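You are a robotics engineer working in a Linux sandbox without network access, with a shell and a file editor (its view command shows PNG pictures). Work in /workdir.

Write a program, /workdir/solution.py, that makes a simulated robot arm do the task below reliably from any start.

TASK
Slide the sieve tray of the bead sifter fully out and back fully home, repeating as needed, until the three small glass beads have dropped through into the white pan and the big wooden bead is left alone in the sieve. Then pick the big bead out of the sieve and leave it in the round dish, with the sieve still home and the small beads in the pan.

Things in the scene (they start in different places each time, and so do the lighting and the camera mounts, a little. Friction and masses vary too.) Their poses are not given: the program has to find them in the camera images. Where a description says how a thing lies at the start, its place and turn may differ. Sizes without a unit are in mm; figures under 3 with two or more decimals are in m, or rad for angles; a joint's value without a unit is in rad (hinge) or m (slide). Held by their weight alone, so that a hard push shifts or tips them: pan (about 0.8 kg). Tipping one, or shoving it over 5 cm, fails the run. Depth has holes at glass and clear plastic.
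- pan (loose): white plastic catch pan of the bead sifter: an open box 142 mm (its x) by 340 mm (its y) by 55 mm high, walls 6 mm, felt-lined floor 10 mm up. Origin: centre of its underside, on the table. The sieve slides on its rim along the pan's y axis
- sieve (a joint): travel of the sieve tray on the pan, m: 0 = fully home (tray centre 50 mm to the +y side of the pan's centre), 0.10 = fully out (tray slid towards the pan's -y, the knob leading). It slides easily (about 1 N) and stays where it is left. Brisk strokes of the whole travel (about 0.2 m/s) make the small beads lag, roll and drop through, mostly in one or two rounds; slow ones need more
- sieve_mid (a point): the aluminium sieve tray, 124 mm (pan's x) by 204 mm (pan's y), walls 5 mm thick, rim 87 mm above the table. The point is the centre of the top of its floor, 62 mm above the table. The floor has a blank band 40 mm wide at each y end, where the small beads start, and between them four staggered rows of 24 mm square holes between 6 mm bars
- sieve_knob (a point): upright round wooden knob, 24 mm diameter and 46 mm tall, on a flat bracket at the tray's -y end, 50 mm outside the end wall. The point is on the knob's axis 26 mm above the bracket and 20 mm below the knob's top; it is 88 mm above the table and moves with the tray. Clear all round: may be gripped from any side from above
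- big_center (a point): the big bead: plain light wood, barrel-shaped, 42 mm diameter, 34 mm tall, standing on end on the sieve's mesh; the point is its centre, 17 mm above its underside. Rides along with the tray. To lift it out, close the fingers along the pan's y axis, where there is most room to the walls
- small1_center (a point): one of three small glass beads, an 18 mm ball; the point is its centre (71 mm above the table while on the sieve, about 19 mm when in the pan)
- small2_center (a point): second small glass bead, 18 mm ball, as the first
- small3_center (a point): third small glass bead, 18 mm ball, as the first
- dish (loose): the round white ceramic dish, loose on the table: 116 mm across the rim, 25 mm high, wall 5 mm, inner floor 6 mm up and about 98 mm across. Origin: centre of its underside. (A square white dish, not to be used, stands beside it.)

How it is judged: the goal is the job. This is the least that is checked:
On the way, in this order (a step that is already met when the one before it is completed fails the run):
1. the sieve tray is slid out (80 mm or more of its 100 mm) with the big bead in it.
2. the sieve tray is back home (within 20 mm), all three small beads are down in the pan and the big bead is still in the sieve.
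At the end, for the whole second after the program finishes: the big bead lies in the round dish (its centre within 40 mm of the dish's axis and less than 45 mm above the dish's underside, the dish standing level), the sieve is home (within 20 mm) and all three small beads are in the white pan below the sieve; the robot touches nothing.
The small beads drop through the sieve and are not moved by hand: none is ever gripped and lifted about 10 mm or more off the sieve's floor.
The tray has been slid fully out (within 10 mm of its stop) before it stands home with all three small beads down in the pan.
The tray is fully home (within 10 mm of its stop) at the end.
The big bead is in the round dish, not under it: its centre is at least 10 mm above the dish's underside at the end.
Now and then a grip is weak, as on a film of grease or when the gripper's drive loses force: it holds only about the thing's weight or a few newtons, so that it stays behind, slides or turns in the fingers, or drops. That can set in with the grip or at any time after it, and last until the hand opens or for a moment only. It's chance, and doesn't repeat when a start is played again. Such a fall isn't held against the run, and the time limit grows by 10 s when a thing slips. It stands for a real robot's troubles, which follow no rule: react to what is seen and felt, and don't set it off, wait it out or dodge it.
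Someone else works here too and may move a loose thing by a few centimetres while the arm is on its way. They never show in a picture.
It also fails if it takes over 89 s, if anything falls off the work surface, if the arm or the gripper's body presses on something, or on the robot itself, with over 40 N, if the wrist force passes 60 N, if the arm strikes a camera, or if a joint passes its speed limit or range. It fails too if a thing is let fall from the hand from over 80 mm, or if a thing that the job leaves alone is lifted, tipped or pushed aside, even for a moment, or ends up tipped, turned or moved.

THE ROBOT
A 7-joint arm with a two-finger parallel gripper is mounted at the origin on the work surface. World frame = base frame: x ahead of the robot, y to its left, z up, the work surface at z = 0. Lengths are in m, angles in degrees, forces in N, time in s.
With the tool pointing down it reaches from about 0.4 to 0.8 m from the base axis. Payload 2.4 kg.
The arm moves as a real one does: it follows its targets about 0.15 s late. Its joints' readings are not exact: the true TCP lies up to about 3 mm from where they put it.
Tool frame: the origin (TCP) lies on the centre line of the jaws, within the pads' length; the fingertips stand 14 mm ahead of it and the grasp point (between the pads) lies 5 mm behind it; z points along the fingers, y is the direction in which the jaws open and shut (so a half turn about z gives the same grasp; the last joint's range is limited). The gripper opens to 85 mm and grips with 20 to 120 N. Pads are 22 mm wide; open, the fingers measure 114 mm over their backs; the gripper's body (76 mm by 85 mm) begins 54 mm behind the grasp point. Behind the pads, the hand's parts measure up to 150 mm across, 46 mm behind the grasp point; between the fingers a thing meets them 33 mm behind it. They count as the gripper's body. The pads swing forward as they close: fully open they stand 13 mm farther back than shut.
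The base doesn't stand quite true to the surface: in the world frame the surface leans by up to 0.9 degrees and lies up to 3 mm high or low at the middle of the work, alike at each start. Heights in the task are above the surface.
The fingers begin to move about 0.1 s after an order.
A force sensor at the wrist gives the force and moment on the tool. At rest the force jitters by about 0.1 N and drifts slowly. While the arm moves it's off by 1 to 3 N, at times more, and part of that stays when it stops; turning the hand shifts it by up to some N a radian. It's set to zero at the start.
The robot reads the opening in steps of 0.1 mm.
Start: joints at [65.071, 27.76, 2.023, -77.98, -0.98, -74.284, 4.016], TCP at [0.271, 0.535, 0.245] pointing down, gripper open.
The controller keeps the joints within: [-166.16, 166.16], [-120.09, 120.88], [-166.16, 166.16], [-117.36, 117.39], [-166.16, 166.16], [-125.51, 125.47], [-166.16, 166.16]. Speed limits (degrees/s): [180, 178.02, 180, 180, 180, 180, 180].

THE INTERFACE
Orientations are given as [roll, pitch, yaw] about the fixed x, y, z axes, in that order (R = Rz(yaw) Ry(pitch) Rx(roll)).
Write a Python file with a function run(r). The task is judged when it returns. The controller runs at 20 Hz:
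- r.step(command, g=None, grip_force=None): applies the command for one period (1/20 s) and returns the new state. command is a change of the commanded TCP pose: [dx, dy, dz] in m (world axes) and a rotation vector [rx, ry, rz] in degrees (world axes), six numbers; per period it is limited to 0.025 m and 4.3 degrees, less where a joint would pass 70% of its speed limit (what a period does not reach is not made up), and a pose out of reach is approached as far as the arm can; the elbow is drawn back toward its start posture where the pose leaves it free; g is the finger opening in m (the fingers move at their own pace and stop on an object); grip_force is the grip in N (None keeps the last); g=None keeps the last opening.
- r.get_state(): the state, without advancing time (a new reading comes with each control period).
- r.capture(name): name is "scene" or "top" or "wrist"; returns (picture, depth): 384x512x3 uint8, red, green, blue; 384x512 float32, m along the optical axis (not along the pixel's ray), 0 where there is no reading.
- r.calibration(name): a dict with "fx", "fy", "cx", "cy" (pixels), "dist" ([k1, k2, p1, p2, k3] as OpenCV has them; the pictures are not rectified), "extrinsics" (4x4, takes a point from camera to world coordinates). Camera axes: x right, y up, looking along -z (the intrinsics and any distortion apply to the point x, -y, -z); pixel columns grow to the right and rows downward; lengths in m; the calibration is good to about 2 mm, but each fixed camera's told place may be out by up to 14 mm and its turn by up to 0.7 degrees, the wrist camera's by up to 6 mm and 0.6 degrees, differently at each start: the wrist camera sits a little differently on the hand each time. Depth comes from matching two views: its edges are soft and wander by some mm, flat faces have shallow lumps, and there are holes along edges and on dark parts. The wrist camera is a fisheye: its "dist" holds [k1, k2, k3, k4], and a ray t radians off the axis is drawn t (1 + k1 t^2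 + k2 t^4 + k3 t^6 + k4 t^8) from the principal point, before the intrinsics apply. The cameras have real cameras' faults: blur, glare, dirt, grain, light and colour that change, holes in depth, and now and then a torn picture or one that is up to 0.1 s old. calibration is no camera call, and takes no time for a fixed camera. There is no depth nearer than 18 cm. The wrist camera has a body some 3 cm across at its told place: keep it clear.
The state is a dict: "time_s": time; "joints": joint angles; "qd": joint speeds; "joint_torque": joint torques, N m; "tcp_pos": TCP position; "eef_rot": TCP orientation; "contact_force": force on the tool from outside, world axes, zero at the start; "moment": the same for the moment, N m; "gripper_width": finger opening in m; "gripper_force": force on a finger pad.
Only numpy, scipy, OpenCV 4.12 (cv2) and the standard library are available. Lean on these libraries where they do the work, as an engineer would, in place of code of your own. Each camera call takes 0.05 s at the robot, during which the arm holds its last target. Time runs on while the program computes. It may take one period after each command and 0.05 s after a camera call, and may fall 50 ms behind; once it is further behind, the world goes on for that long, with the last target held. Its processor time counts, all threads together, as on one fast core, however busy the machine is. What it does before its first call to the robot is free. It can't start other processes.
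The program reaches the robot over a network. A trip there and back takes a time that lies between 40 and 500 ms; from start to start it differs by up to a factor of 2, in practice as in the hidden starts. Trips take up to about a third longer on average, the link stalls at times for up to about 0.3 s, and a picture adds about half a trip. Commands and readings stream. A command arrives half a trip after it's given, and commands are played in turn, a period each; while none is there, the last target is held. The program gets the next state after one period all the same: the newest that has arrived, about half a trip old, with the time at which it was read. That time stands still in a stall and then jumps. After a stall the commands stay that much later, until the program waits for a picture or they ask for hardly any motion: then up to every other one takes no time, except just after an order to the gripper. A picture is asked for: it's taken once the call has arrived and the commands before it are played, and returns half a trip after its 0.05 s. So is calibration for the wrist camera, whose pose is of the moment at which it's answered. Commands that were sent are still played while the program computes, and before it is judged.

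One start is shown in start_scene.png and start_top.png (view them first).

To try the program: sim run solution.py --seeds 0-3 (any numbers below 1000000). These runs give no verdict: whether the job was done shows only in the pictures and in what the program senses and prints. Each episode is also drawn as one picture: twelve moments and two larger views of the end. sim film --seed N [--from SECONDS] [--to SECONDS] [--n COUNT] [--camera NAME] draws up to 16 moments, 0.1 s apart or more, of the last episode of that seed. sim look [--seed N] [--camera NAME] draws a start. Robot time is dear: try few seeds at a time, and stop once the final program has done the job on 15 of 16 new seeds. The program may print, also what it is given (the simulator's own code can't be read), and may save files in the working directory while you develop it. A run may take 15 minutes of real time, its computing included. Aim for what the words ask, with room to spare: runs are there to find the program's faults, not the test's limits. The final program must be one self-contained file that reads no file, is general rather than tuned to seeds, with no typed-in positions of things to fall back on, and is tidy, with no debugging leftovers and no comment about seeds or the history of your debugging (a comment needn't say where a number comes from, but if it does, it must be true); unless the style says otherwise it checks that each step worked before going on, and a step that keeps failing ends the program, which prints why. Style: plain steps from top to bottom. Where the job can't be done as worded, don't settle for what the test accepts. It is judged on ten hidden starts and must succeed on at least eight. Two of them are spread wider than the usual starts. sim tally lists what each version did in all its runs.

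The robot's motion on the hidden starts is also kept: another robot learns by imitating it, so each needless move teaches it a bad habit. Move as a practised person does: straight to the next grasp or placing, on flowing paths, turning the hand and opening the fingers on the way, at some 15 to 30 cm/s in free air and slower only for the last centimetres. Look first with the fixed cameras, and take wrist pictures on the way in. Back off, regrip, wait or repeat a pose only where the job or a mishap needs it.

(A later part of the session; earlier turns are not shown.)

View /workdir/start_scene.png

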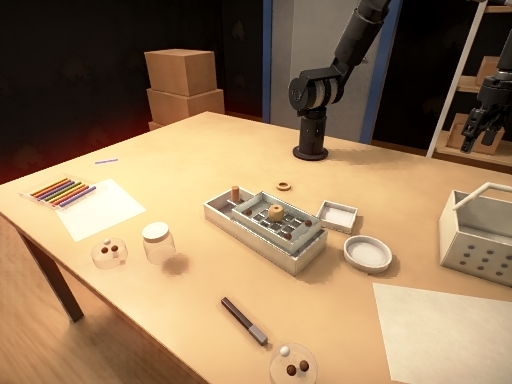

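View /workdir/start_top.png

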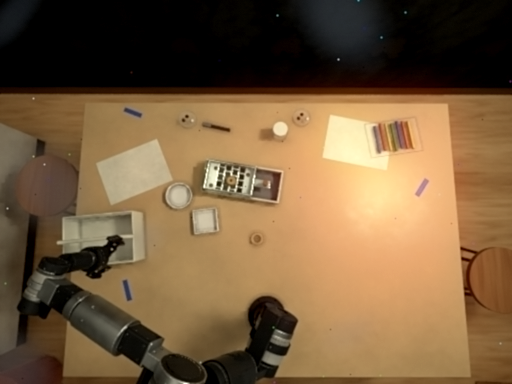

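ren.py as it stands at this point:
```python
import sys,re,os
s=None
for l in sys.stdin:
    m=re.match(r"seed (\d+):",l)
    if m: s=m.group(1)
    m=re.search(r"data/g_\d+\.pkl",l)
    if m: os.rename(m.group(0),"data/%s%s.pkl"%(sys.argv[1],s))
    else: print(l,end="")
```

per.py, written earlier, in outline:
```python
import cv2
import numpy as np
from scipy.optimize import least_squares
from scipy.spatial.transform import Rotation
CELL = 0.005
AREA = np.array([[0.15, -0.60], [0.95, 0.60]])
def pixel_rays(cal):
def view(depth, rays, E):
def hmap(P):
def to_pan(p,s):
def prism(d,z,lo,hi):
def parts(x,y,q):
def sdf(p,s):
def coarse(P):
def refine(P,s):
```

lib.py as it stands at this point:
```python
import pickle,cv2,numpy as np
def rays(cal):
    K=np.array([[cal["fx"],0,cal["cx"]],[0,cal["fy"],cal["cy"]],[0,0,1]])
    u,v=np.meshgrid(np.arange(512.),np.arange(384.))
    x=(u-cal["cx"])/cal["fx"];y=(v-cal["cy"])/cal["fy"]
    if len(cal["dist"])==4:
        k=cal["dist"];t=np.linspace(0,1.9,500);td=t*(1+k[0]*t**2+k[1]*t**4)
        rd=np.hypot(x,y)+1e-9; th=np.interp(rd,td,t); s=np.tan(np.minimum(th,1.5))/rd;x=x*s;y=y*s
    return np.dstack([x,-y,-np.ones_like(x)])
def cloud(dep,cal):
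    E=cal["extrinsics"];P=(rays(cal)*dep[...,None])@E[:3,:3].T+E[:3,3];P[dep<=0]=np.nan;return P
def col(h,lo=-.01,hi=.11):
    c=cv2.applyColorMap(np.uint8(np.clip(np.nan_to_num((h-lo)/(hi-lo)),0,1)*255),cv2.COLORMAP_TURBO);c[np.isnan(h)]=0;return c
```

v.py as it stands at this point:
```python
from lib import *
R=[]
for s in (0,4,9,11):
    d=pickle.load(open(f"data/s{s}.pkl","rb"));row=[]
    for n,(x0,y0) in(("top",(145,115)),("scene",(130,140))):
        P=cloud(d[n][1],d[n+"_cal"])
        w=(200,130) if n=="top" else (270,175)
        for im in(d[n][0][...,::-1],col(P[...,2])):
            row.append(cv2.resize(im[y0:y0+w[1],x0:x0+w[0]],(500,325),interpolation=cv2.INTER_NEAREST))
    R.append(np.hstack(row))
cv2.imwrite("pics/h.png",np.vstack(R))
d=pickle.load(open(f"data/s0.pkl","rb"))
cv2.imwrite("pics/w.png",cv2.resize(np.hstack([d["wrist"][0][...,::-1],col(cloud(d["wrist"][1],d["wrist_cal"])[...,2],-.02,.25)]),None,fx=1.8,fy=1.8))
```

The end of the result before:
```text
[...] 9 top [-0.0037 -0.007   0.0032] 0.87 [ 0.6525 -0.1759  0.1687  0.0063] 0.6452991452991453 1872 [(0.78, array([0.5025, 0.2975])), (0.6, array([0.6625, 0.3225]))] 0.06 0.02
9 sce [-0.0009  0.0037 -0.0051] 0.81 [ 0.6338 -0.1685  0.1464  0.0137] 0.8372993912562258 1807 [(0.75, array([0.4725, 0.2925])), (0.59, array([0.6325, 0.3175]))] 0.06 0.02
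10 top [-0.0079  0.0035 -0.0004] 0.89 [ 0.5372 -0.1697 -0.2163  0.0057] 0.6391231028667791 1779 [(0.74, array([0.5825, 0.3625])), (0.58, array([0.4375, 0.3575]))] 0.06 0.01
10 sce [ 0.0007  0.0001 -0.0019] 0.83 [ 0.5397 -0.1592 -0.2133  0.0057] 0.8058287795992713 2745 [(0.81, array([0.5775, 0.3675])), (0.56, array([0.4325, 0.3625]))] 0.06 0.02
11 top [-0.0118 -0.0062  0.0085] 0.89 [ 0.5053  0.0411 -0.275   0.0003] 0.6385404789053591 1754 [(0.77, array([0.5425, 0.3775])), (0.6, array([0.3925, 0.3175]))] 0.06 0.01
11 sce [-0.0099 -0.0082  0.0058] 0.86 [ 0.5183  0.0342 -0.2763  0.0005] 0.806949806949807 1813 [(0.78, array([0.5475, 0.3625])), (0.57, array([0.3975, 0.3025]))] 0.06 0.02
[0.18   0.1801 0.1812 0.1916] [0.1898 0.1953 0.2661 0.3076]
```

```bash
cd /workdir; cat per.py > exp.py; cat >> exp.py <<'E'
import pickle,time
from scipy.interpolate import BSpline
def rot(yaw,tilt=0): return Rotation.from_euler("xyz",[np.pi,tilt,yaw])
def pose(st):
    T=np.eye(4);T[:3,:3]=Rotation.from_euler("xyz",st["eef_rot"],degrees=True).as_matrix();T[:3,3]=st["tcp_pos"];return T
def run(r):
    np.set_printoptions(precision=4,suppress=True,linewidth=200)
    log=[];caps=[]
    st=r.get_state();A=dict(p=np.array(st["tcp_pos"]),R=Rotation.from_euler("xyz",st["eef_rot"],degrees=True))
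    def go(p,R,g=None):
        s=r.step(np.r_[p-A["p"],(R*A["R"].inv()).as_rotvec(degrees=True)],g,30);A["p"]=np.array(p);A["R"]=R;log.append((p,s))
    def move(pts,R,T,g=None):
        c=np.vstack([A["p"]]+pts);k=len(c)-1;B=BSpline([0]*(k+1)+[1]*(k+1),c,k);R0=A["R"];dv=(R*R0.inv()).as_rotvec();n=int(T*20)
        for i in range(1,n+1):
            u=.5-.5*np.cos(np.pi*i/n);go(B(u),Rotation.from_rotvec(dv*u)*R0,g)
    def hold(n,g=None):
        for i in range(n):go(A["p"],A["R"],g)
    cal={n:r.calibration(n) for n in("top","scene","wrist")};mount=np.linalg.inv(pose(r.get_state()))@cal["wrist"]["extrinsics"];print(mount)
    rays={n:pixel_rays(cal[n]) for n in cal}
    def look(n,tag):
        im,D=r.capture(n);st=r.get_state();E=pose(st)@mount if n=="wrist" else cal[n]["extrinsics"]
        caps.append(dict(tag=tag,n=n,im=im,D=D,E=E,cal=cal[n],st=st,cmd=A["p"]));return view(D,rays[n],E)
    P,pl=look("top","start");s=refine(P,coarse(P)[1])[0];look("scene","start")
    def W(x,y,z):
        c,n=np.cos(s[2]),np.sin(s[2]);return np.array([s[0]+c*x-n*y,s[1]+n*x+c*y,z])
    k=W(0,-.102-s[3],.165);print(s)
    move([np.r_[(A["p"][:2]*.3+k[:2]*.7),.25],k],rot(s[2]),3.5,.06);hold(4)
    P,pl=look("wrist","above");s=refine(P,s)[0];print(s,pl)
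    q=s[3]
    move([W(0,-.102-q,.090)],rot(s[2]),.8);hold(14,0);look("wrist","grip")
    for i in range(3):
        move([W(0,-.202,.09)],A["R"],.55);move([W(0,-.102,.09)],A["R"],.55);hold(4)
        for n in cal: look(n,"r%d"%i)
    hold(8,.06);move([W(0,-.102,.17),W(0,-.05,.17),W(0,.05,.17)],A["R"],1.2);hold(4)
    for n in cal: look(n,"over")
    f="data/g_%d.pkl"%int(time.time()*1e6); print(f)
    pickle.dump((log,caps),open(f,"wb"))
E
sim run exp.py --seeds 7-9 | python3 ren.py e
cat > v.py <<'E'
from per import *
from lib import col
import pickle,sys
log,caps=pickle.load(open(f"data/e{sys.argv[1]}.pkl","rb"));R=[]
for c in caps:
    if c["tag"] in("above","r0") or (c["tag"] in("over","grip") and c["n"]=="wrist"):
        P,_=view(c["D"],pixel_rays(c["cal"]),c["E"]);a=np.s_[90:290,100:350]
        R.append(cv2.resize(np.hstack([c["im"][a][...,::-1],col(P[...,2])[a]]),None,fx=2,fy=2,interpolation=0))
cv2.imwrite("pics/h.png",np.vstack([np.hstack(R[i:i+2]) for i in(0,2,4)]))
E
python3 v.py 7; ls pics
```

View /workdir/pics/h.png

```text
seed 7: ran (22.73 s, 0.07 s of it while the program computed)
  peaks (forces smoothed over 0.04 s; joint_speed as a share of its limit): {'wrist_N': 6.67, 'joint_speed': 0.15}
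  printed:
    [[-0.0004  0.9508  0.3097  0.0796]
     [ 1.      0.0001  0.0008 -0.0114]
     [ 0.0007  0.3097 -0.9508 -0.1291]
     [ 0.      0.      0.      1.    ]]
    [ 0.5592  0.0693 -0.1523  0.0019]
    [ 0.5594  0.0725 -0.1649  0.0029] [-0.0128 -0.0066  0.0085]
seed 8: ran (22.96 s, 0.08 s of it while the program computed)
  peaks (forces smoothed over 0.04 s; joint_speed as a share of its limit): {'wrist_N': 7.0, 'joint_speed': 0.15}
  printed:
    [[-0.0004  0.9508  0.3098  0.0796]
     [ 1.      0.0001  0.0008 -0.0114]
     [ 0.0007  0.3098 -0.9508 -0.1291]
     [ 0.      0.      0.      1.    ]]
    [0.5949 0.1079 0.1745 0.0097]
    [0.5916 0.116  0.1632 0.0084] [-0.0077 -0.0115  0.005 ]
seed 9: ran (19.8 s, 0.08 s of it while the program computed)
  peaks (forces smoothed over 0.04 s; joint_speed as a share of its limit): {'wrist_N': 7.13, 'joint_speed': 0.26}
  printed:
    [[-0.0004  0.9508  0.3098  0.0796]
     [ 1.      0.0001  0.0008 -0.0114]
     [ 0.0007  0.3098 -0.9508 -0.1291]
     [ 0.      0.      0.      1.    ]]
    [ 0.6531 -0.1744  0.1691  0.0085]
    [ 0.6453 -0.1761  0.164   0.0135] [-0.0005 -0.0062  0.0011]
seed 7 drawn, picture: /workdir/pics/film_15_7.png
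seed 8 drawn, picture: /workdir/pics/film_15_8.png
seed 9 drawn, picture: /workdir/pics/film_15_9.png
3 run
S.png
T.png
film_15_7.png
film_15_8.png
film_15_9.png
h.png
w.png
```

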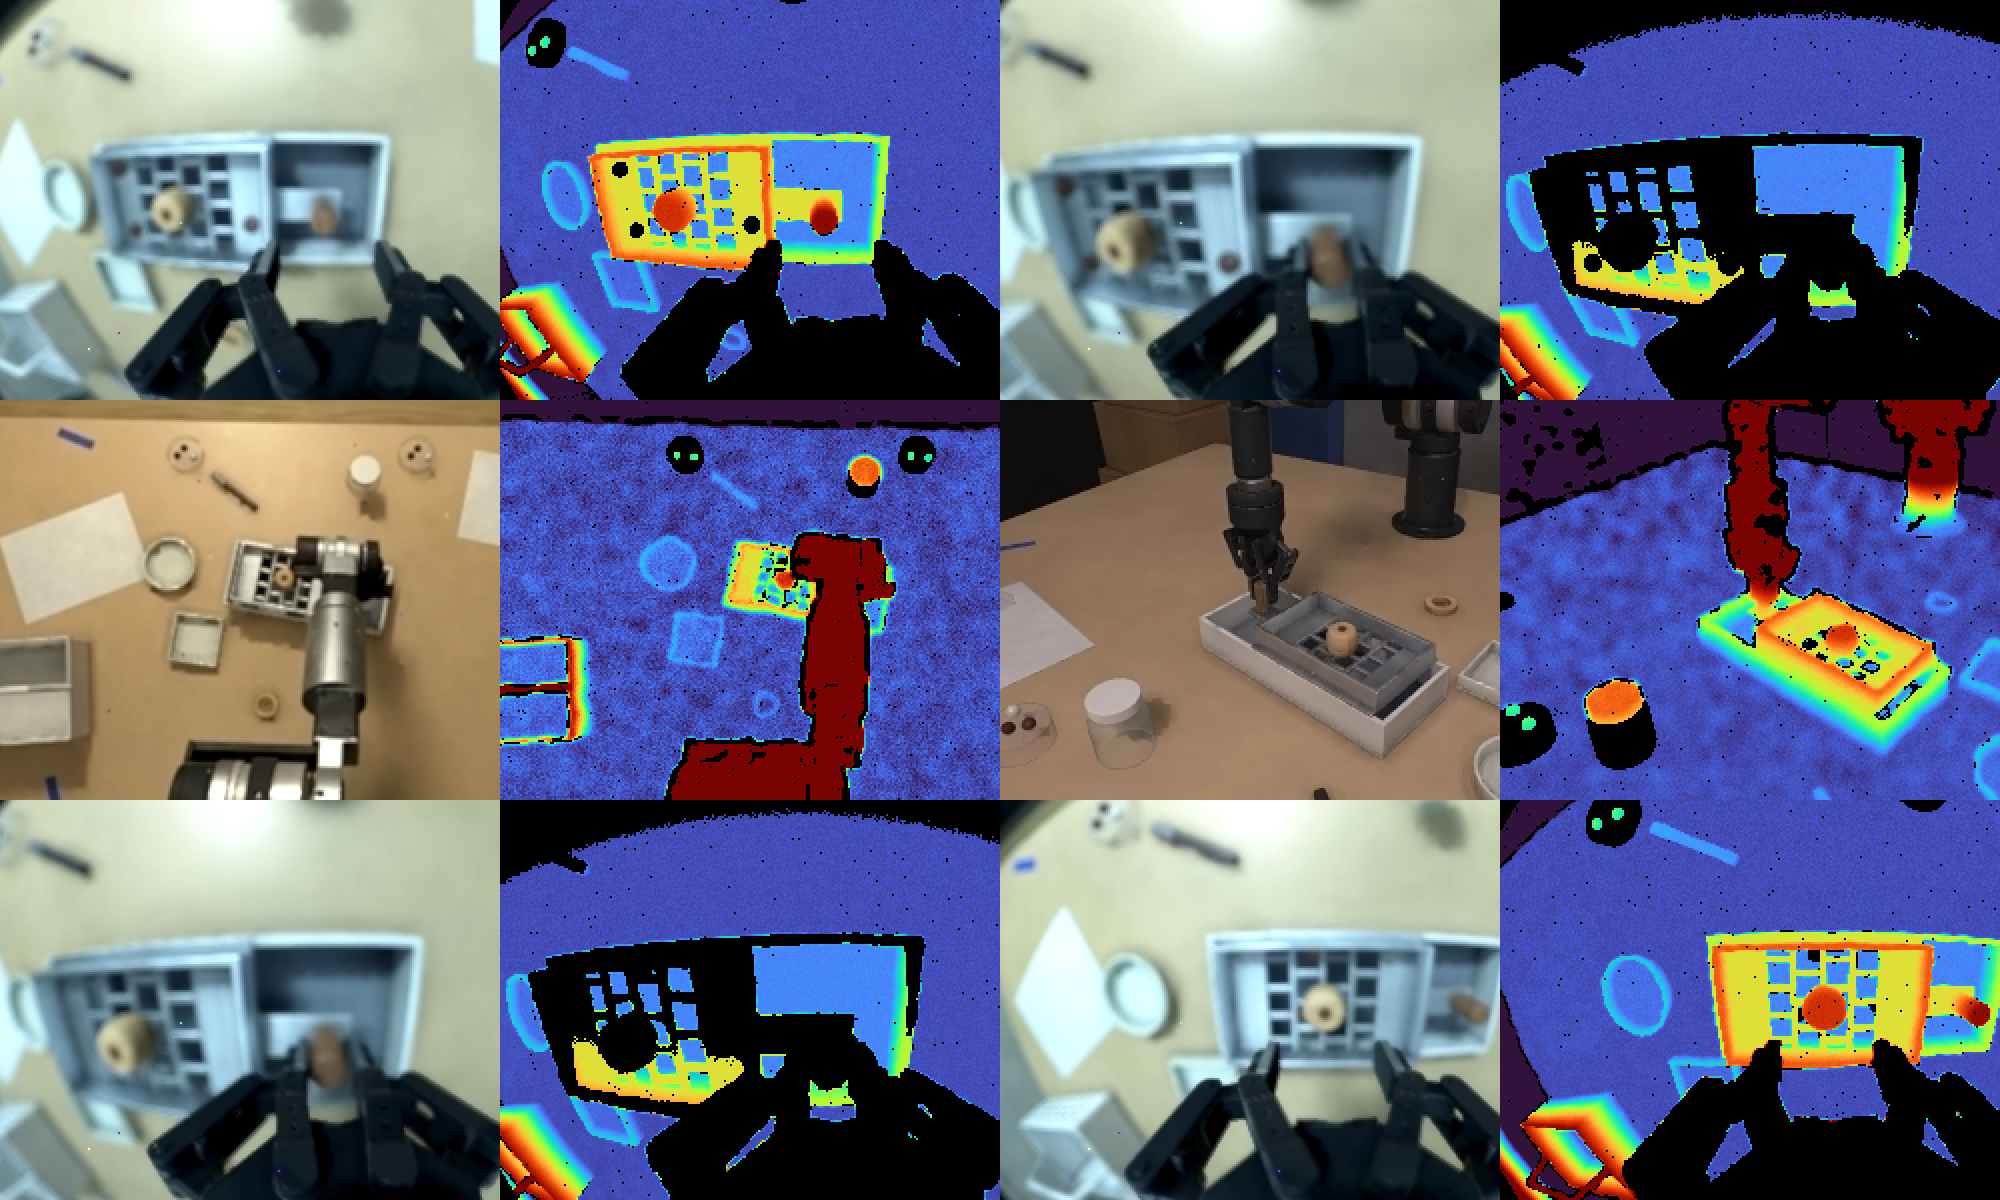

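```bash
cd /workdir; cat > v.py <<'E'
from per import *
from lib import col
import pickle,sys
np.set_printoptions(precision=4,suppress=True,linewidth=200)
R=[]
for k in (8,9):
  log,caps=pickle.load(open(f"data/e{k}.pkl","rb"))
  for c in caps:
    if (c["tag"],c["n"]) in(("above","wrist"),("grip","wrist"),("r0","scene"),("r0","wrist")):
        P,_=view(c["D"],pixel_rays(c["cal"]),c["E"]);a=np.s_[110:290,100:350]
        R.append(cv2.resize(np.hstack([c["im"][a][...,::-1],col(P[...,2])[a]]),None,fx=2,fy=2,interpolation=0))
cv2.imwrite("pics/h.png",np.vstack([np.hstack(R[i:i+2]) for i in(0,2,4,6)]))
log,caps=pickle.load(open(f"data/e8.pkl","rb"))
for p,s in log[60:160]:print(round(s["time_s"],2),p,s["tcp_pos"],s["contact_force"].round(1),round(s["gripper_width"],4),round(s["gripper_force"],1))
for k in (7,8,9):
  log,caps=pickle.load(open(f"data/e{k}.pkl","rb"))
  for c in caps:
    if c["n"]=="wrist":
      P,pl=view(c["D"],pixel_rays(c["cal"]),c["E"])
      print(k,c["tag"],c["st"]["time_s"],c["st"]["tcp_pos"]-c["cmd"],c["st"]["gripper_width"],pl,refine(P,coarse(P)[1]) if c["tag"] in("above","over") else "")
  print(c["st"]["joints"])
E
python3 v.py
```

View /workdir/pics/h.png

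```text
4.58 [0.6058 0.0112 0.1717] [0.5502 0.0945 0.2043] [-0.7  1.7  0.4] 0.0599 0.0
4.62 [0.6076 0.0084 0.1703] [0.5546 0.0871 0.2024] [-0.4  1.9  0.7] 0.0599 0.0
4.67 [0.6091 0.0059 0.1691] [0.5597 0.0785 0.2001] [-0.8  2.5  0.7] 0.0599 0.0
4.72 [0.6105 0.0037 0.168 ] [0.5653 0.0691 0.1974] [-1.1  1.7 -0.9] 0.0599 0.0
4.78 [0.6117 0.0019 0.1671] [0.5699 0.0618 0.195 ] [-0.6  2.1 -0.6] 0.0599 0.0
4.83 [0.6126 0.0005 0.1664] [0.5742 0.055  0.1926] [-0.6  2.2  0.4] 0.0599 0.0
4.88 [ 0.6133 -0.0007  0.1658] [0.5783 0.0487 0.1903] [-0.3  2.1  0.3] 0.0599 0.0
4.92 [ 0.6138 -0.0015  0.1653] [0.5824 0.0431 0.188 ] [-1.2  2.5  0.2] 0.0599 0.0
4.97 [ 0.6142 -0.002   0.1651] [0.5863 0.038  0.1857] [-1.7  1.6 -0. ] 0.0599 0.0
5.02 [ 0.6143 -0.0021  0.165 ] [0.5894 0.0341 0.1838] [-1.2  1.4 -0. ] 0.0599 0.0
5.08 [ 0.6143 -0.0021  0.165 ] [0.5932 0.029  0.1812] [-1.5  2.2 -0.4] 0.0599 0.0
5.12 [ 0.6143 -0.0021  0.165 ] [0.5962 0.0249 0.179 ] [-1.4  2.1 -0.1] 0.0599 0.0
5.16 [ 0.6143 -0.0021  0.165 ] [0.5981 0.0224 0.1777] [-0.5  1.9 -0.1] 0.0599 0.0
5.19 [ 0.6143 -0.0021  0.165 ] [0.5998 0.02   0.1764] [-1.2  2.   0.1] 0.0599 0.0
6.12 [ 0.6142 -0.0021  0.1643] [ 0.6146 -0.002   0.1656] [-1.2  2.   0.1] 0.0599 0.0
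6.17 [ 0.6141 -0.0018  0.1621] [ 0.6146 -0.0021  0.1656] [-1.1  2.1 -0. ] 0.0599 0.0
6.21 [ 0.6139 -0.0014  0.1587] [ 0.6145 -0.0021  0.1656] [-1.2  2.   0.1] 0.0599 0.0
6.28 [ 0.6136 -0.0008  0.154 ] [ 0.6145 -0.0021  0.1657] [-1.1  2.  -0.1] 0.0599 0.0
6.32 [ 0.6132 -0.0001  0.1483] [ 0.6145 -0.0021  0.1656] [-1.   2.1 -0.1] 0.0599 0.0
6.38 [0.6128 0.0007 0.1419] [ 0.6144 -0.0021  0.1657] [-1.2  2.1 -0.1] 0.0599 0.0
6.42 [0.6123 0.0016 0.1348] [ 0.6144 -0.0021  0.1656] [-1.1  2.1  0. ] 0.0599 0.0
6.47 [0.6119 0.0025 0.1275] [ 0.6144 -0.0021  0.1656] [-1.   2.2  0.1] 0.0599 0.0
6.53 [0.6114 0.0034 0.1202] [ 0.6144 -0.0021  0.1656] [-1.   2.1 -0.1] 0.0599 0.0
6.58 [0.611  0.0042 0.1131] [ 0.6145 -0.0021  0.1654] [-1.   2.1  0. ] 0.0599 0.0
6.62 [0.6106 0.005  0.1067] [ 0.6145 -0.0021  0.1649] [-1.   2.5  0.2] 0.0599 0.0
6.67 [0.6102 0.0057 0.101 ] [ 0.6146 -0.0018  0.1635] [-1.2  2.4  0.3] 0.0599 0.0
6.72 [0.6099 0.0063 0.0963] [ 0.6146 -0.0014  0.1615] [-0.8  2.3  0.7] 0.0599 0.0
6.78 [0.6097 0.0067 0.0929] [ 0.6144 -0.001   0.158 ] [-1.   2.3  0.9] 0.0599 0.0
6.82 [0.6095 0.007  0.0907] [ 0.6142 -0.0005  0.154 ] [-1.2  2.1  0.5] 0.0599 0.0
6.86 [0.6095 0.0071 0.09  ] [0.6138 0.0001 0.1491] [-1.3  1.8  0.7] 0.0599 0.0
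6.92 [0.6095 0.0071 0.09  ] [0.613  0.0011 0.14  ] [-0.9  2.6  0.7] 0.0599 0.0
6.97 [0.6095 0.0071 0.09  ] [0.6124 0.0019 0.1339] [-1.4  2.2  0.5] 0.0599 0.0
7.01 [0.6095 0.0071 0.09  ] [0.6119 0.0026 0.1277] [-0.8  2.9  0.2] 0.0599 0.0
7.08 [0.6095 0.0071 0.09  ] [0.6111 0.0038 0.118 ] [-0.6  2.6 -0.6] 0.0599 0.0
7.1 [0.6095 0.0071 0.09  ] [0.6108 0.0042 0.1146] [-1.2  3.1 -0.1] 0.0599 0.0
7.15 [0.6095 0.0071 0.09  ] [0.6104 0.005  0.1082] [-1.2  2.4  0.1] 0.0599 0.0
7.22 [0.6095 0.0071 0.09  ] [0.6098 0.0059 0.1001] [-1.4  2.6 -0.7] 0.0599 0.0
7.28 [0.6095 0.0071 0.09  ] [0.6095 0.0064 0.0961] [-0.9  2.2 -1.1] 0.0599 0.0
7.33 [0.6095 0.0071 0.09  ] [0.6093 0.0068 0.0933] [-0.7  2.3 -1. ] 0.0599 0.0
7.35 [0.6095 0.0071 0.09  ] [0.6093 0.0069 0.0924] [-1.3  2.3 -0.6] 0.0599 0.0
7.41 [0.6095 0.0071 0.09  ] [0.6094 0.007  0.0913] [-1.6  1.9 -0.3] 0.0554 0.0
7.46 [0.6095 0.0071 0.09  ] [0.6095 0.007  0.0909] [-1.2  2.1  0.2] 0.0481 0.0
7.5 [0.6095 0.0071 0.09  ] [0.6096 0.007  0.0906] [-1.1  2.4  0.5] 0.0419 0.0
7.57 [0.6095 0.0071 0.09  ] [0.6096 0.007  0.0902] [-1.1  2.4  0.2] 0.0318 0.0
8.26 [0.6098 0.0053 0.09  ] [0.6093 0.0071 0.0902] [-0.9  1.6 -4.7] 0.0231 29.6
8.34 [ 0.6107 -0.0001  0.09  ] [0.6093 0.0071 0.0903] [-1.   1.5 -4.8] 0.0231 29.6
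8.38 [ 0.6121 -0.0085  0.09  ] [0.6093 0.0071 0.0903] [-1.1  1.7 -4.8] 0.0231 29.6
8.42 [ 0.6139 -0.0193  0.09  ] [0.6093 0.0071 0.0903] [-1.   1.7 -4.9] 0.0231 29.6
8.47 [ 0.6159 -0.0317  0.09  ] [0.6093 0.0071 0.0903] [-1.   1.8 -4.9] 0.0231 29.6
8.53 [ 0.618  -0.0445  0.09  ] [0.6093 0.0071 0.0904] [-1.1  1.9 -5. ] 0.0231 29.6
8.56 [ 0.62   -0.0569  0.09  ] [0.6093 0.0072 0.0904] [-1.2  1.9 -4.9] 0.0231 29.6
8.63 [ 0.6218 -0.0677  0.09  ] [0.6093 0.0072 0.0904] [-1.2  2.  -4.9] 0.0231 29.6
8.69 [ 0.6232 -0.0761  0.09  ] [0.6093 0.0072 0.0904] [-1.2  2.5 -5.1] 0.0231 29.6
8.72 [ 0.6241 -0.0815  0.09  ] [0.6093 0.0071 0.0904] [-1.2  3.4 -5.4] 0.0231 29.6
8.77 [ 0.6244 -0.0833  0.09  ] [0.6094 0.0064 0.0903] [-1.2  4.7 -5.6] 0.0231 29.7
8.82 [ 0.6241 -0.0813  0.09  ] [0.6098 0.0035 0.0903] [-1.4  5.7 -6.9] 0.0231 29.7
8.89 [ 0.6231 -0.0755  0.09  ] [ 0.6117 -0.0062  0.091 ] [-0.9  5.3 -6.6] 0.0231 29.8
8.93 [ 0.6216 -0.0663  0.09  ] [ 0.6132 -0.0142  0.0913] [-1.   3.6 -7.3] 0.0231 29.8
8.99 [ 0.6196 -0.0545  0.09  ] [ 0.6153 -0.0263  0.0914] [-0.5  2.8 -6. ] 0.0231 29.8
9.04 [ 0.6174 -0.041   0.09  ] [ 0.6169 -0.0365  0.0914] [-0.5  3.3 -6.1] 0.0231 29.8
9.08 [ 0.6151 -0.027   0.09  ] [ 0.6182 -0.0451  0.0914] [-1.6  3.3 -5. ] 0.0231 29.8
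9.13 [ 0.6129 -0.0135  0.09  ] [ 0.6199 -0.0556  0.0914] [-1.   2.  -5.6] 0.0231 30.0
9.18 [ 0.6109 -0.0017  0.09  ] [ 0.6212 -0.064   0.0913] [-1.6  1.7 -5.8] 0.0231 29.9
9.23 [0.6094 0.0075 0.09  ] [ 0.6227 -0.074   0.0913] [-1.2  1.4 -6. ] 0.0231 29.9
9.28 [0.6085 0.0134 0.09  ] [ 0.6234 -0.0791  0.0912] [-1.2  1.6 -5.2] 0.0231 29.9
9.32 [0.6081 0.0153 0.09  ] [ 0.6237 -0.082   0.0911] [-0.8  0.6 -5. ] 0.0231 29.9
9.38 [0.6081 0.0153 0.09  ] [ 0.6238 -0.0813  0.091 ] [ 0.  -0.  -3.7] 0.0231 29.9
9.41 [0.6081 0.0153 0.09  ] [ 0.6234 -0.0791  0.0908] [-0.5 -1.  -4.7] 0.0231 29.9
9.47 [0.6081 0.0153 0.09  ] [ 0.6218 -0.0697  0.0906] [-2.  -0.4 -1.1] 0.0231 30.2
9.54 [0.6081 0.0153 0.09  ] [ 0.6196 -0.0552  0.0906] [-1.  -0.  -4.4] 0.0231 30.3
11.46 [0.6085 0.0134 0.09  ] [0.6082 0.0153 0.0906] [-1.6  2.8 -5.9] 0.0231 30.3
11.52 [0.6094 0.0075 0.09  ] [0.6082 0.0153 0.0906] [-1.7  2.9 -5.9] 0.0231 30.3
11.56 [ 0.6109 -0.0017  0.09  ] [0.6082 0.0153 0.0906] [-1.6  2.8 -6. ] 0.0231 30.3
11.6 [ 0.6129 -0.0135  0.09  ] [0.6082 0.0153 0.0906] [-1.7  2.9 -6. ] 0.0231 30.3
11.63 [ 0.6151 -0.027   0.09  ] [0.6082 0.0153 0.0906] [-1.7  2.8 -5.9] 0.0231 30.3
11.71 [ 0.6174 -0.041   0.09  ] [0.6082 0.0153 0.0906] [-1.6  2.8 -5.9] 0.0231 30.3
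11.76 [ 0.6196 -0.0545  0.09  ] [0.6082 0.0153 0.0906] [-1.6  2.8 -6. ] 0.0231 30.3
11.82 [ 0.6216 -0.0663  0.09  ] [0.6082 0.0153 0.0906] [-1.7  2.8 -6. ] 0.0231 30.3
11.87 [ 0.6231 -0.0755  0.09  ] [0.6082 0.0152 0.0906] [-1.8  3.1 -6. ] 0.0231 30.3
11.92 [ 0.6241 -0.0813  0.09  ] [0.6083 0.0147 0.0906] [-1.6  3.9 -6.1] 0.0231 30.4
11.97 [ 0.6244 -0.0833  0.09  ] [0.6084 0.0127 0.0905] [-1.2  5.  -6.2] 0.0231 30.4
12.02 [ 0.6241 -0.0813  0.09  ] [0.6092 0.008  0.0907] [-1.1  5.1 -6.4] 0.0231 30.4
12.07 [ 0.6231 -0.0755  0.09  ] [0.6106 0.0004 0.0911] [-1.1  3.8 -7. ] 0.0231 30.5
12.12 [ 0.6216 -0.0663  0.09  ] [ 0.6124 -0.0091  0.0914] [-1.7  5.2 -6. ] 0.0231 30.5
12.16 [ 0.6196 -0.0545  0.09  ] [ 0.6141 -0.0182  0.0914] [-2.2  4.8 -5.5] 0.0231 30.5
12.22 [ 0.6174 -0.041   0.09  ] [ 0.6163 -0.0318  0.0914] [-1.4  3.9 -6.4] 0.0231 30.4
12.27 [ 0.6151 -0.027   0.09  ] [ 0.6181 -0.0435  0.0914] [-1.3  3.4 -5.5] 0.0231 30.4
12.3 [ 0.6129 -0.0135  0.09  ] [ 0.6193 -0.0514  0.0914] [-1.5  3.  -5.3] 0.0231 30.4
12.37 [ 0.6109 -0.0017  0.09  ] [ 0.6216 -0.0662  0.0913] [-1.1  1.8 -5.2] 0.0231 30.3
12.42 [0.6094 0.0075 0.09  ] [ 0.6228 -0.0751  0.0913] [-0.6  0.3 -5.1] 0.0231 30.3
12.46 [0.6085 0.0134 0.09  ] [ 0.6234 -0.0801  0.0912] [-0.5  0.4 -4.6] 0.0231 30.3
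12.52 [0.6081 0.0153 0.09  ] [ 0.6237 -0.0826  0.091 ] [-1.1  0.  -5.1] 0.0231 30.3
12.56 [0.6081 0.0153 0.09  ] [ 0.6237 -0.0814  0.091 ] [-0.3 -0.3 -4.5] 0.0231 30.3
12.59 [0.6081 0.0153 0.09  ] [ 0.6232 -0.0787  0.0908] [-0.5 -1.3 -4.3] 0.0231 30.3
12.67 [0.6081 0.0153 0.09  ] [ 0.6215 -0.067   0.0906] [-1.  -3.5 -2.6] 0.0231 30.7
12.72 [0.6081 0.0153 0.09  ] [ 0.6197 -0.0551  0.0905] [-0.3 -0.  -4.2] 0.0231 30.5
14.61 [0.6085 0.0134 0.09  ] [0.6082 0.0152 0.0906] [-1.6  3.  -6.1] 0.0231 30.5
14.64 [0.6094 0.0075 0.09  ] [0.6082 0.0152 0.0906] [-1.6  3.  -6.1] 0.0231 30.5
14.72 [ 0.6109 -0.0017  0.09  ] [0.6082 0.0152 0.0906] [-1.5  3.  -6.2] 0.0231 30.5
14.75 [ 0.6129 -0.0135  0.09  ] [0.6082 0.0152 0.0906] [-1.6  3.  -6.2] 0.0231 30.5
7 above 5.8167 [0.0005 0.0002 0.0007] 0.05994 [-0.0128 -0.0066  0.0085] (array([ 0.5594,  0.0725, -0.1649,  0.0029]), np.float64(0.8202927814235235), 1981)
7 grip 7.925 [-0.0003  0.0001  0.0003] 0.023087999999999997 [-0.0136 -0.0061  0.0084] 
7 r0 11.1 [0.0001 0.     0.0006] 0.023087999999999997 [-0.0135 -0.0063  0.0083] 
7 r1 14.4583 [ 0.     -0.0001  0.0006] 0.023087999999999997 [-0.0134 -0.0062  0.0083] 
7 r2 17.6083 [0.0001 0.     0.0006] 0.023087999999999997 [-0.0135 -0.0062  0.0084] 
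7 over 21.225 [ 0.0001 -0.0001  0.0007] 0.05994 [-0.0126 -0.0071  0.0085] (array([ 0.5606,  0.0749, -0.1586,  0.0003]), np.float64(0.8530805687203792), 1688)
[ 15.158   29.1487   0.5025 -87.211   -0.3168 -63.5901  25.2286]
8 above 6.075 [0.0005 0.0002 0.0006] 0.05994 [-0.0077 -0.0115  0.005 ] (array([0.5916, 0.116 , 0.1632, 0.0084]), np.float64(0.8210796915167096), 1945)
8 grip 8.2333 [-0.0002  0.      0.0002] 0.023087999999999997 [-0.0083 -0.0113  0.0051] 
8 r0 11.3833 [ 0.0001 -0.0001  0.0006] 0.023087999999999997 [-0.008  -0.0115  0.005 ] 
8 r1 14.575 [ 0.0001 -0.0001  0.0006] 0.023087999999999997 [-0.008  -0.0117  0.0049] 
8 r2 17.7667 [0.0001 0.0001 0.0006] 0.023087999999999997 [-0.0079 -0.0115  0.0049] 
8 over 21.475 [0.0001 0.     0.0006] 0.05994 [-0.0076 -0.012   0.0056] (array([ 0.5902,  0.1179,  0.1677, -0.0002]), np.float64(0.8488095238095238), 1680)
[ 17.6174  31.8841   2.1793 -82.6757  -1.2922 -65.4075  10.6824]
9 above 5.2917 [0.0007 0.0003 0.0004] 0.05994 [-0.0005 -0.0062  0.0011] (array([ 0.6413, -0.1824,  0.163 ,  0.0078]), np.float64(0.8245270711024135), 1533)
9 grip 7.225 [-0.0002  0.0002 -0.    ] 0.023087999999999997 [-0.0006 -0.0062  0.001 ] 
9 r0 9.9083 [ 0.0001 -0.0003  0.0007] 0.023087999999999997 [-0.0003 -0.0065  0.0007] 
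9 r1 12.575 [0.0001 0.0001 0.0006] 0.023087999999999997 [-0.0005 -0.0063  0.0008] 
9 r2 15.2167 [-0.0001 -0.0002  0.0006] 0.023087999999999997 [-0.0007 -0.0065  0.001 ] 
9 over 18.3667 [ 0.0001 -0.      0.0007] 0.05994 [-0.0009 -0.0065  0.0015] (array([ 0.6399, -0.1785,  0.1639,  0.0005]), np.float64(0.8391356542617047), 1666)
[-10.6614  36.8604   3.9879 -74.2436  -2.551  -68.9195 -15.9083]
```

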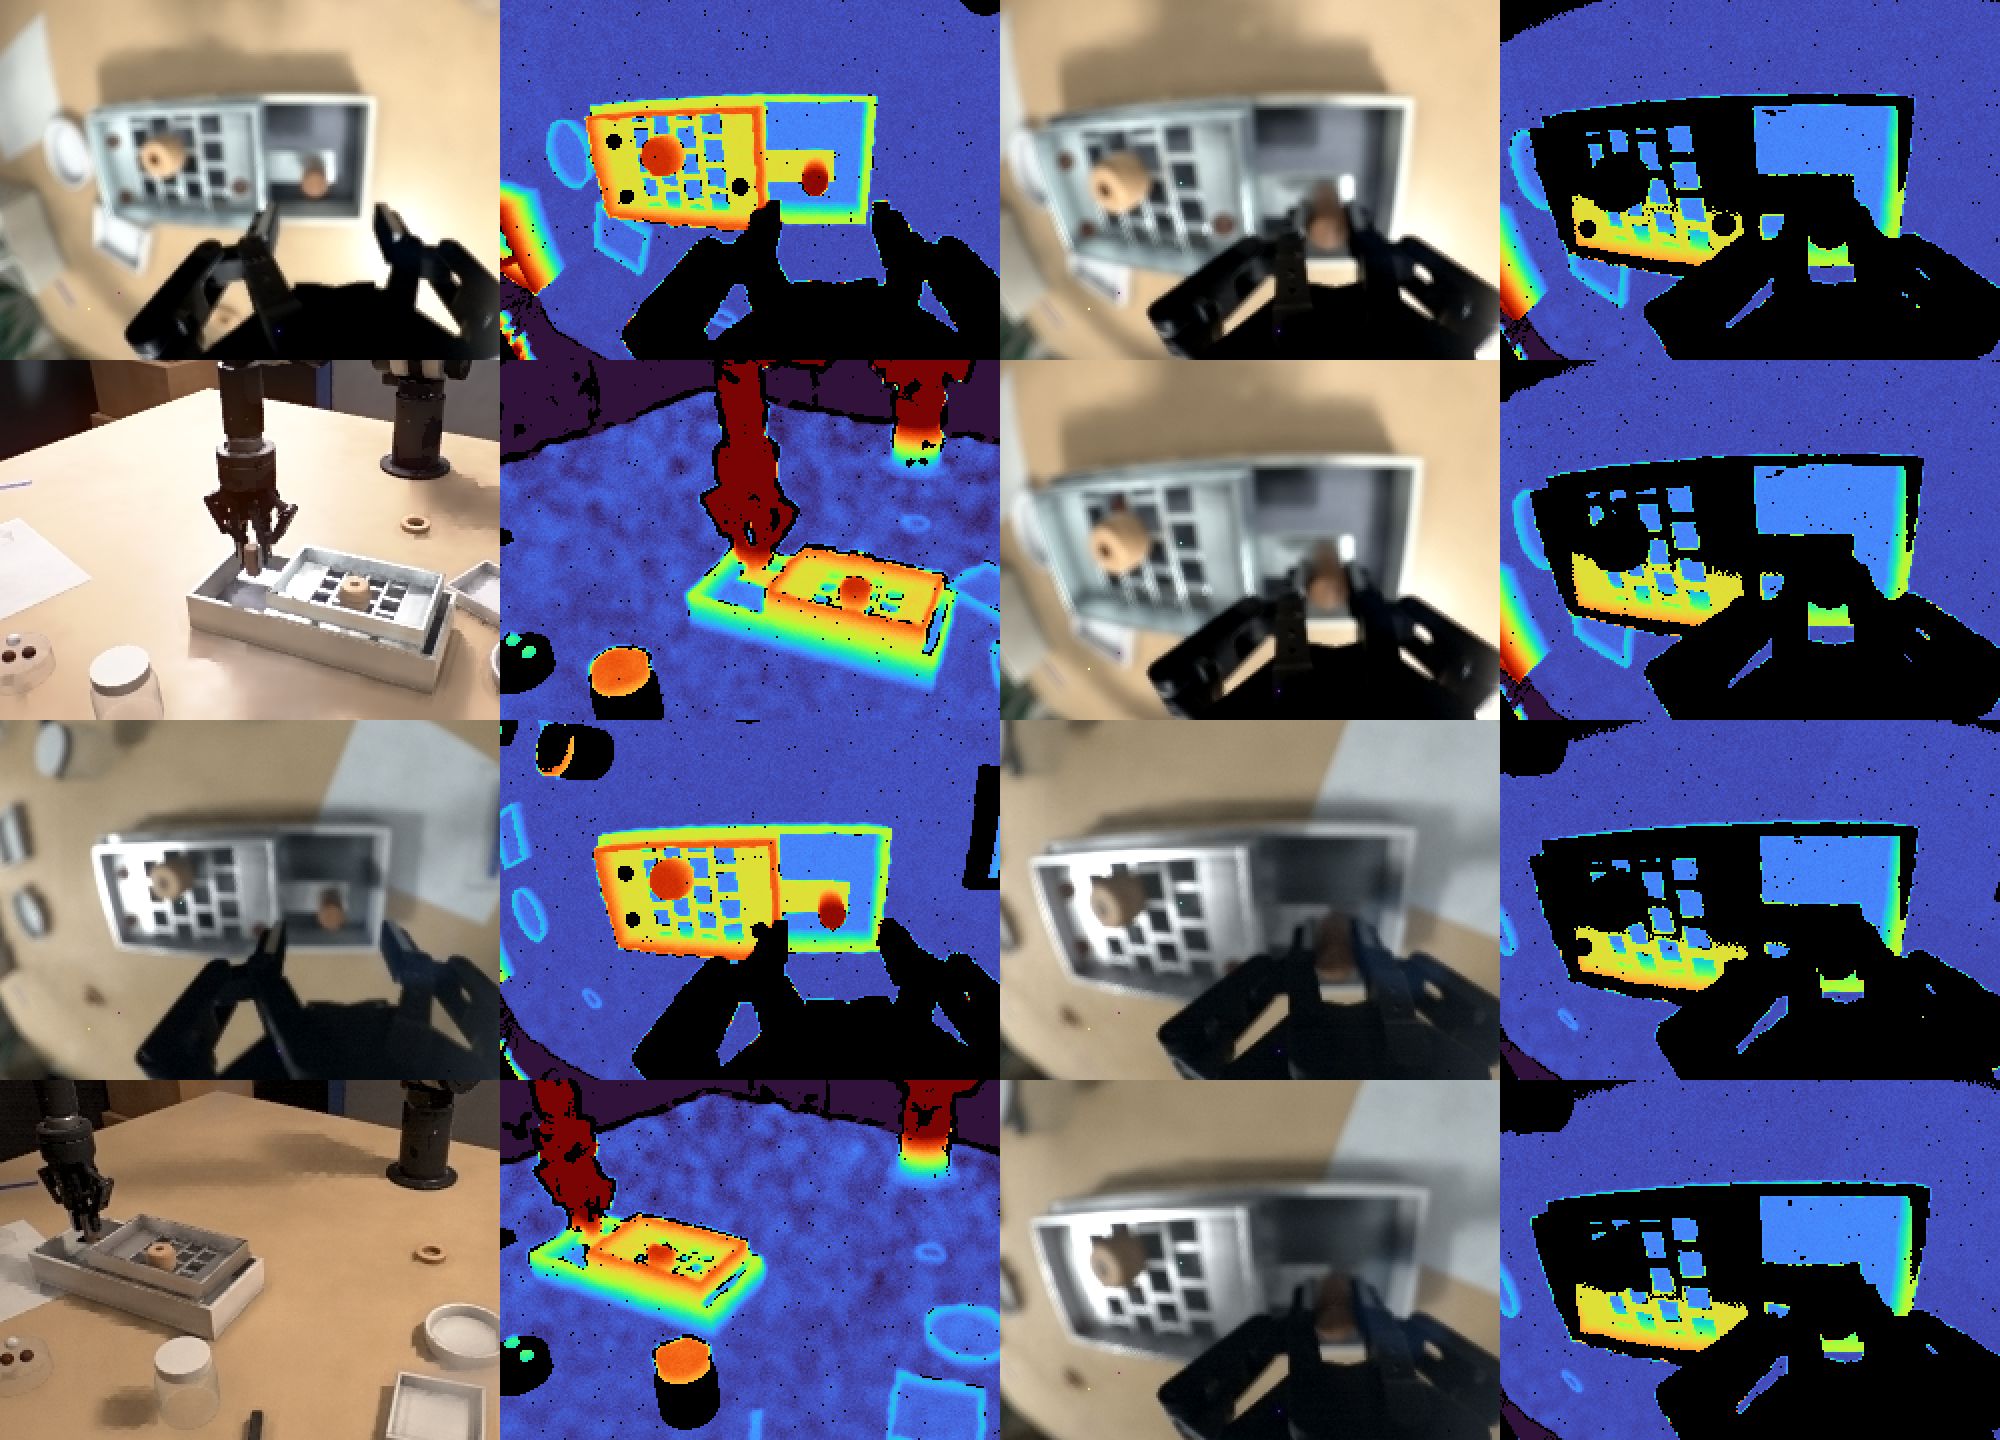

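```bash
cd /workdir; cat > v.py <<'E'
from per import *
from lib import col
import pickle,sys
R=[];S=[]
for k in (7,8,9):
  log,caps=pickle.load(open(f"data/e{k}.pkl","rb"))
  c=caps[-1];ry=pixel_rays(c["cal"]);P,pl=view(c["D"],ry,c["E"]);s=refine(P,coarse(P)[1])[0]
  x,y=np.meshgrid(np.arange(-.08,.08,.00025),np.arange(.13,-.13,-.00025));y=y+.05-s[3]
  X=s[0]+np.cos(s[2])*x-np.sin(s[2])*y;Y=s[1]+np.sin(s[2])*x+np.cos(s[2])*y;W=np.dstack([X,Y,.062+pl[0]*X+pl[1]*Y+pl[2]])
  C=((W-c["E"][:3,3])@c["E"][:3,:3])*[1,-1,-1];cal=c["cal"];K=np.array([[cal["fx"],0,cal["cx"]],[0,cal["fy"],cal["cy"]],[0,0,1]])
  uv=cv2.fisheye.projectPoints(C.reshape(-1,1,3),np.zeros(3),np.zeros(3),K,cal["dist"])[0].reshape(*x.shape,2).astype("f4")
  im=cv2.remap(col(P[...,2]),uv,None,0)
  for i,yy in enumerate((-45,-15,15,45)):
    for xx in ((-45,-15,15,45) if i%2==0 else(-30,0,30)): cv2.rectangle(im,(320+4*(xx-12),520-4*(yy-12)),(320+4*(xx+12),520-4*(yy+12)),(255,255,255))
  p=P.reshape(-1,3);p=p[np.isfinite(p[:,0])];a,b=to_pan(p,s);sd=np.zeros((480,640,3),np.uint8)
  m=(abs(a)<.079)&(abs(b-.05)<.08)&(p[:,2]>0)&(p[:,2]<.119);sd[(479-p[m,2]*4000).astype(int),(320+a[m]*4000).astype(int)]=255
  R.append(np.vstack([im,sd]))
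cv2.imwrite("pics/h.png",np.hstack(R))
E
python3 v.py
```

View /workdir/pics/h.png

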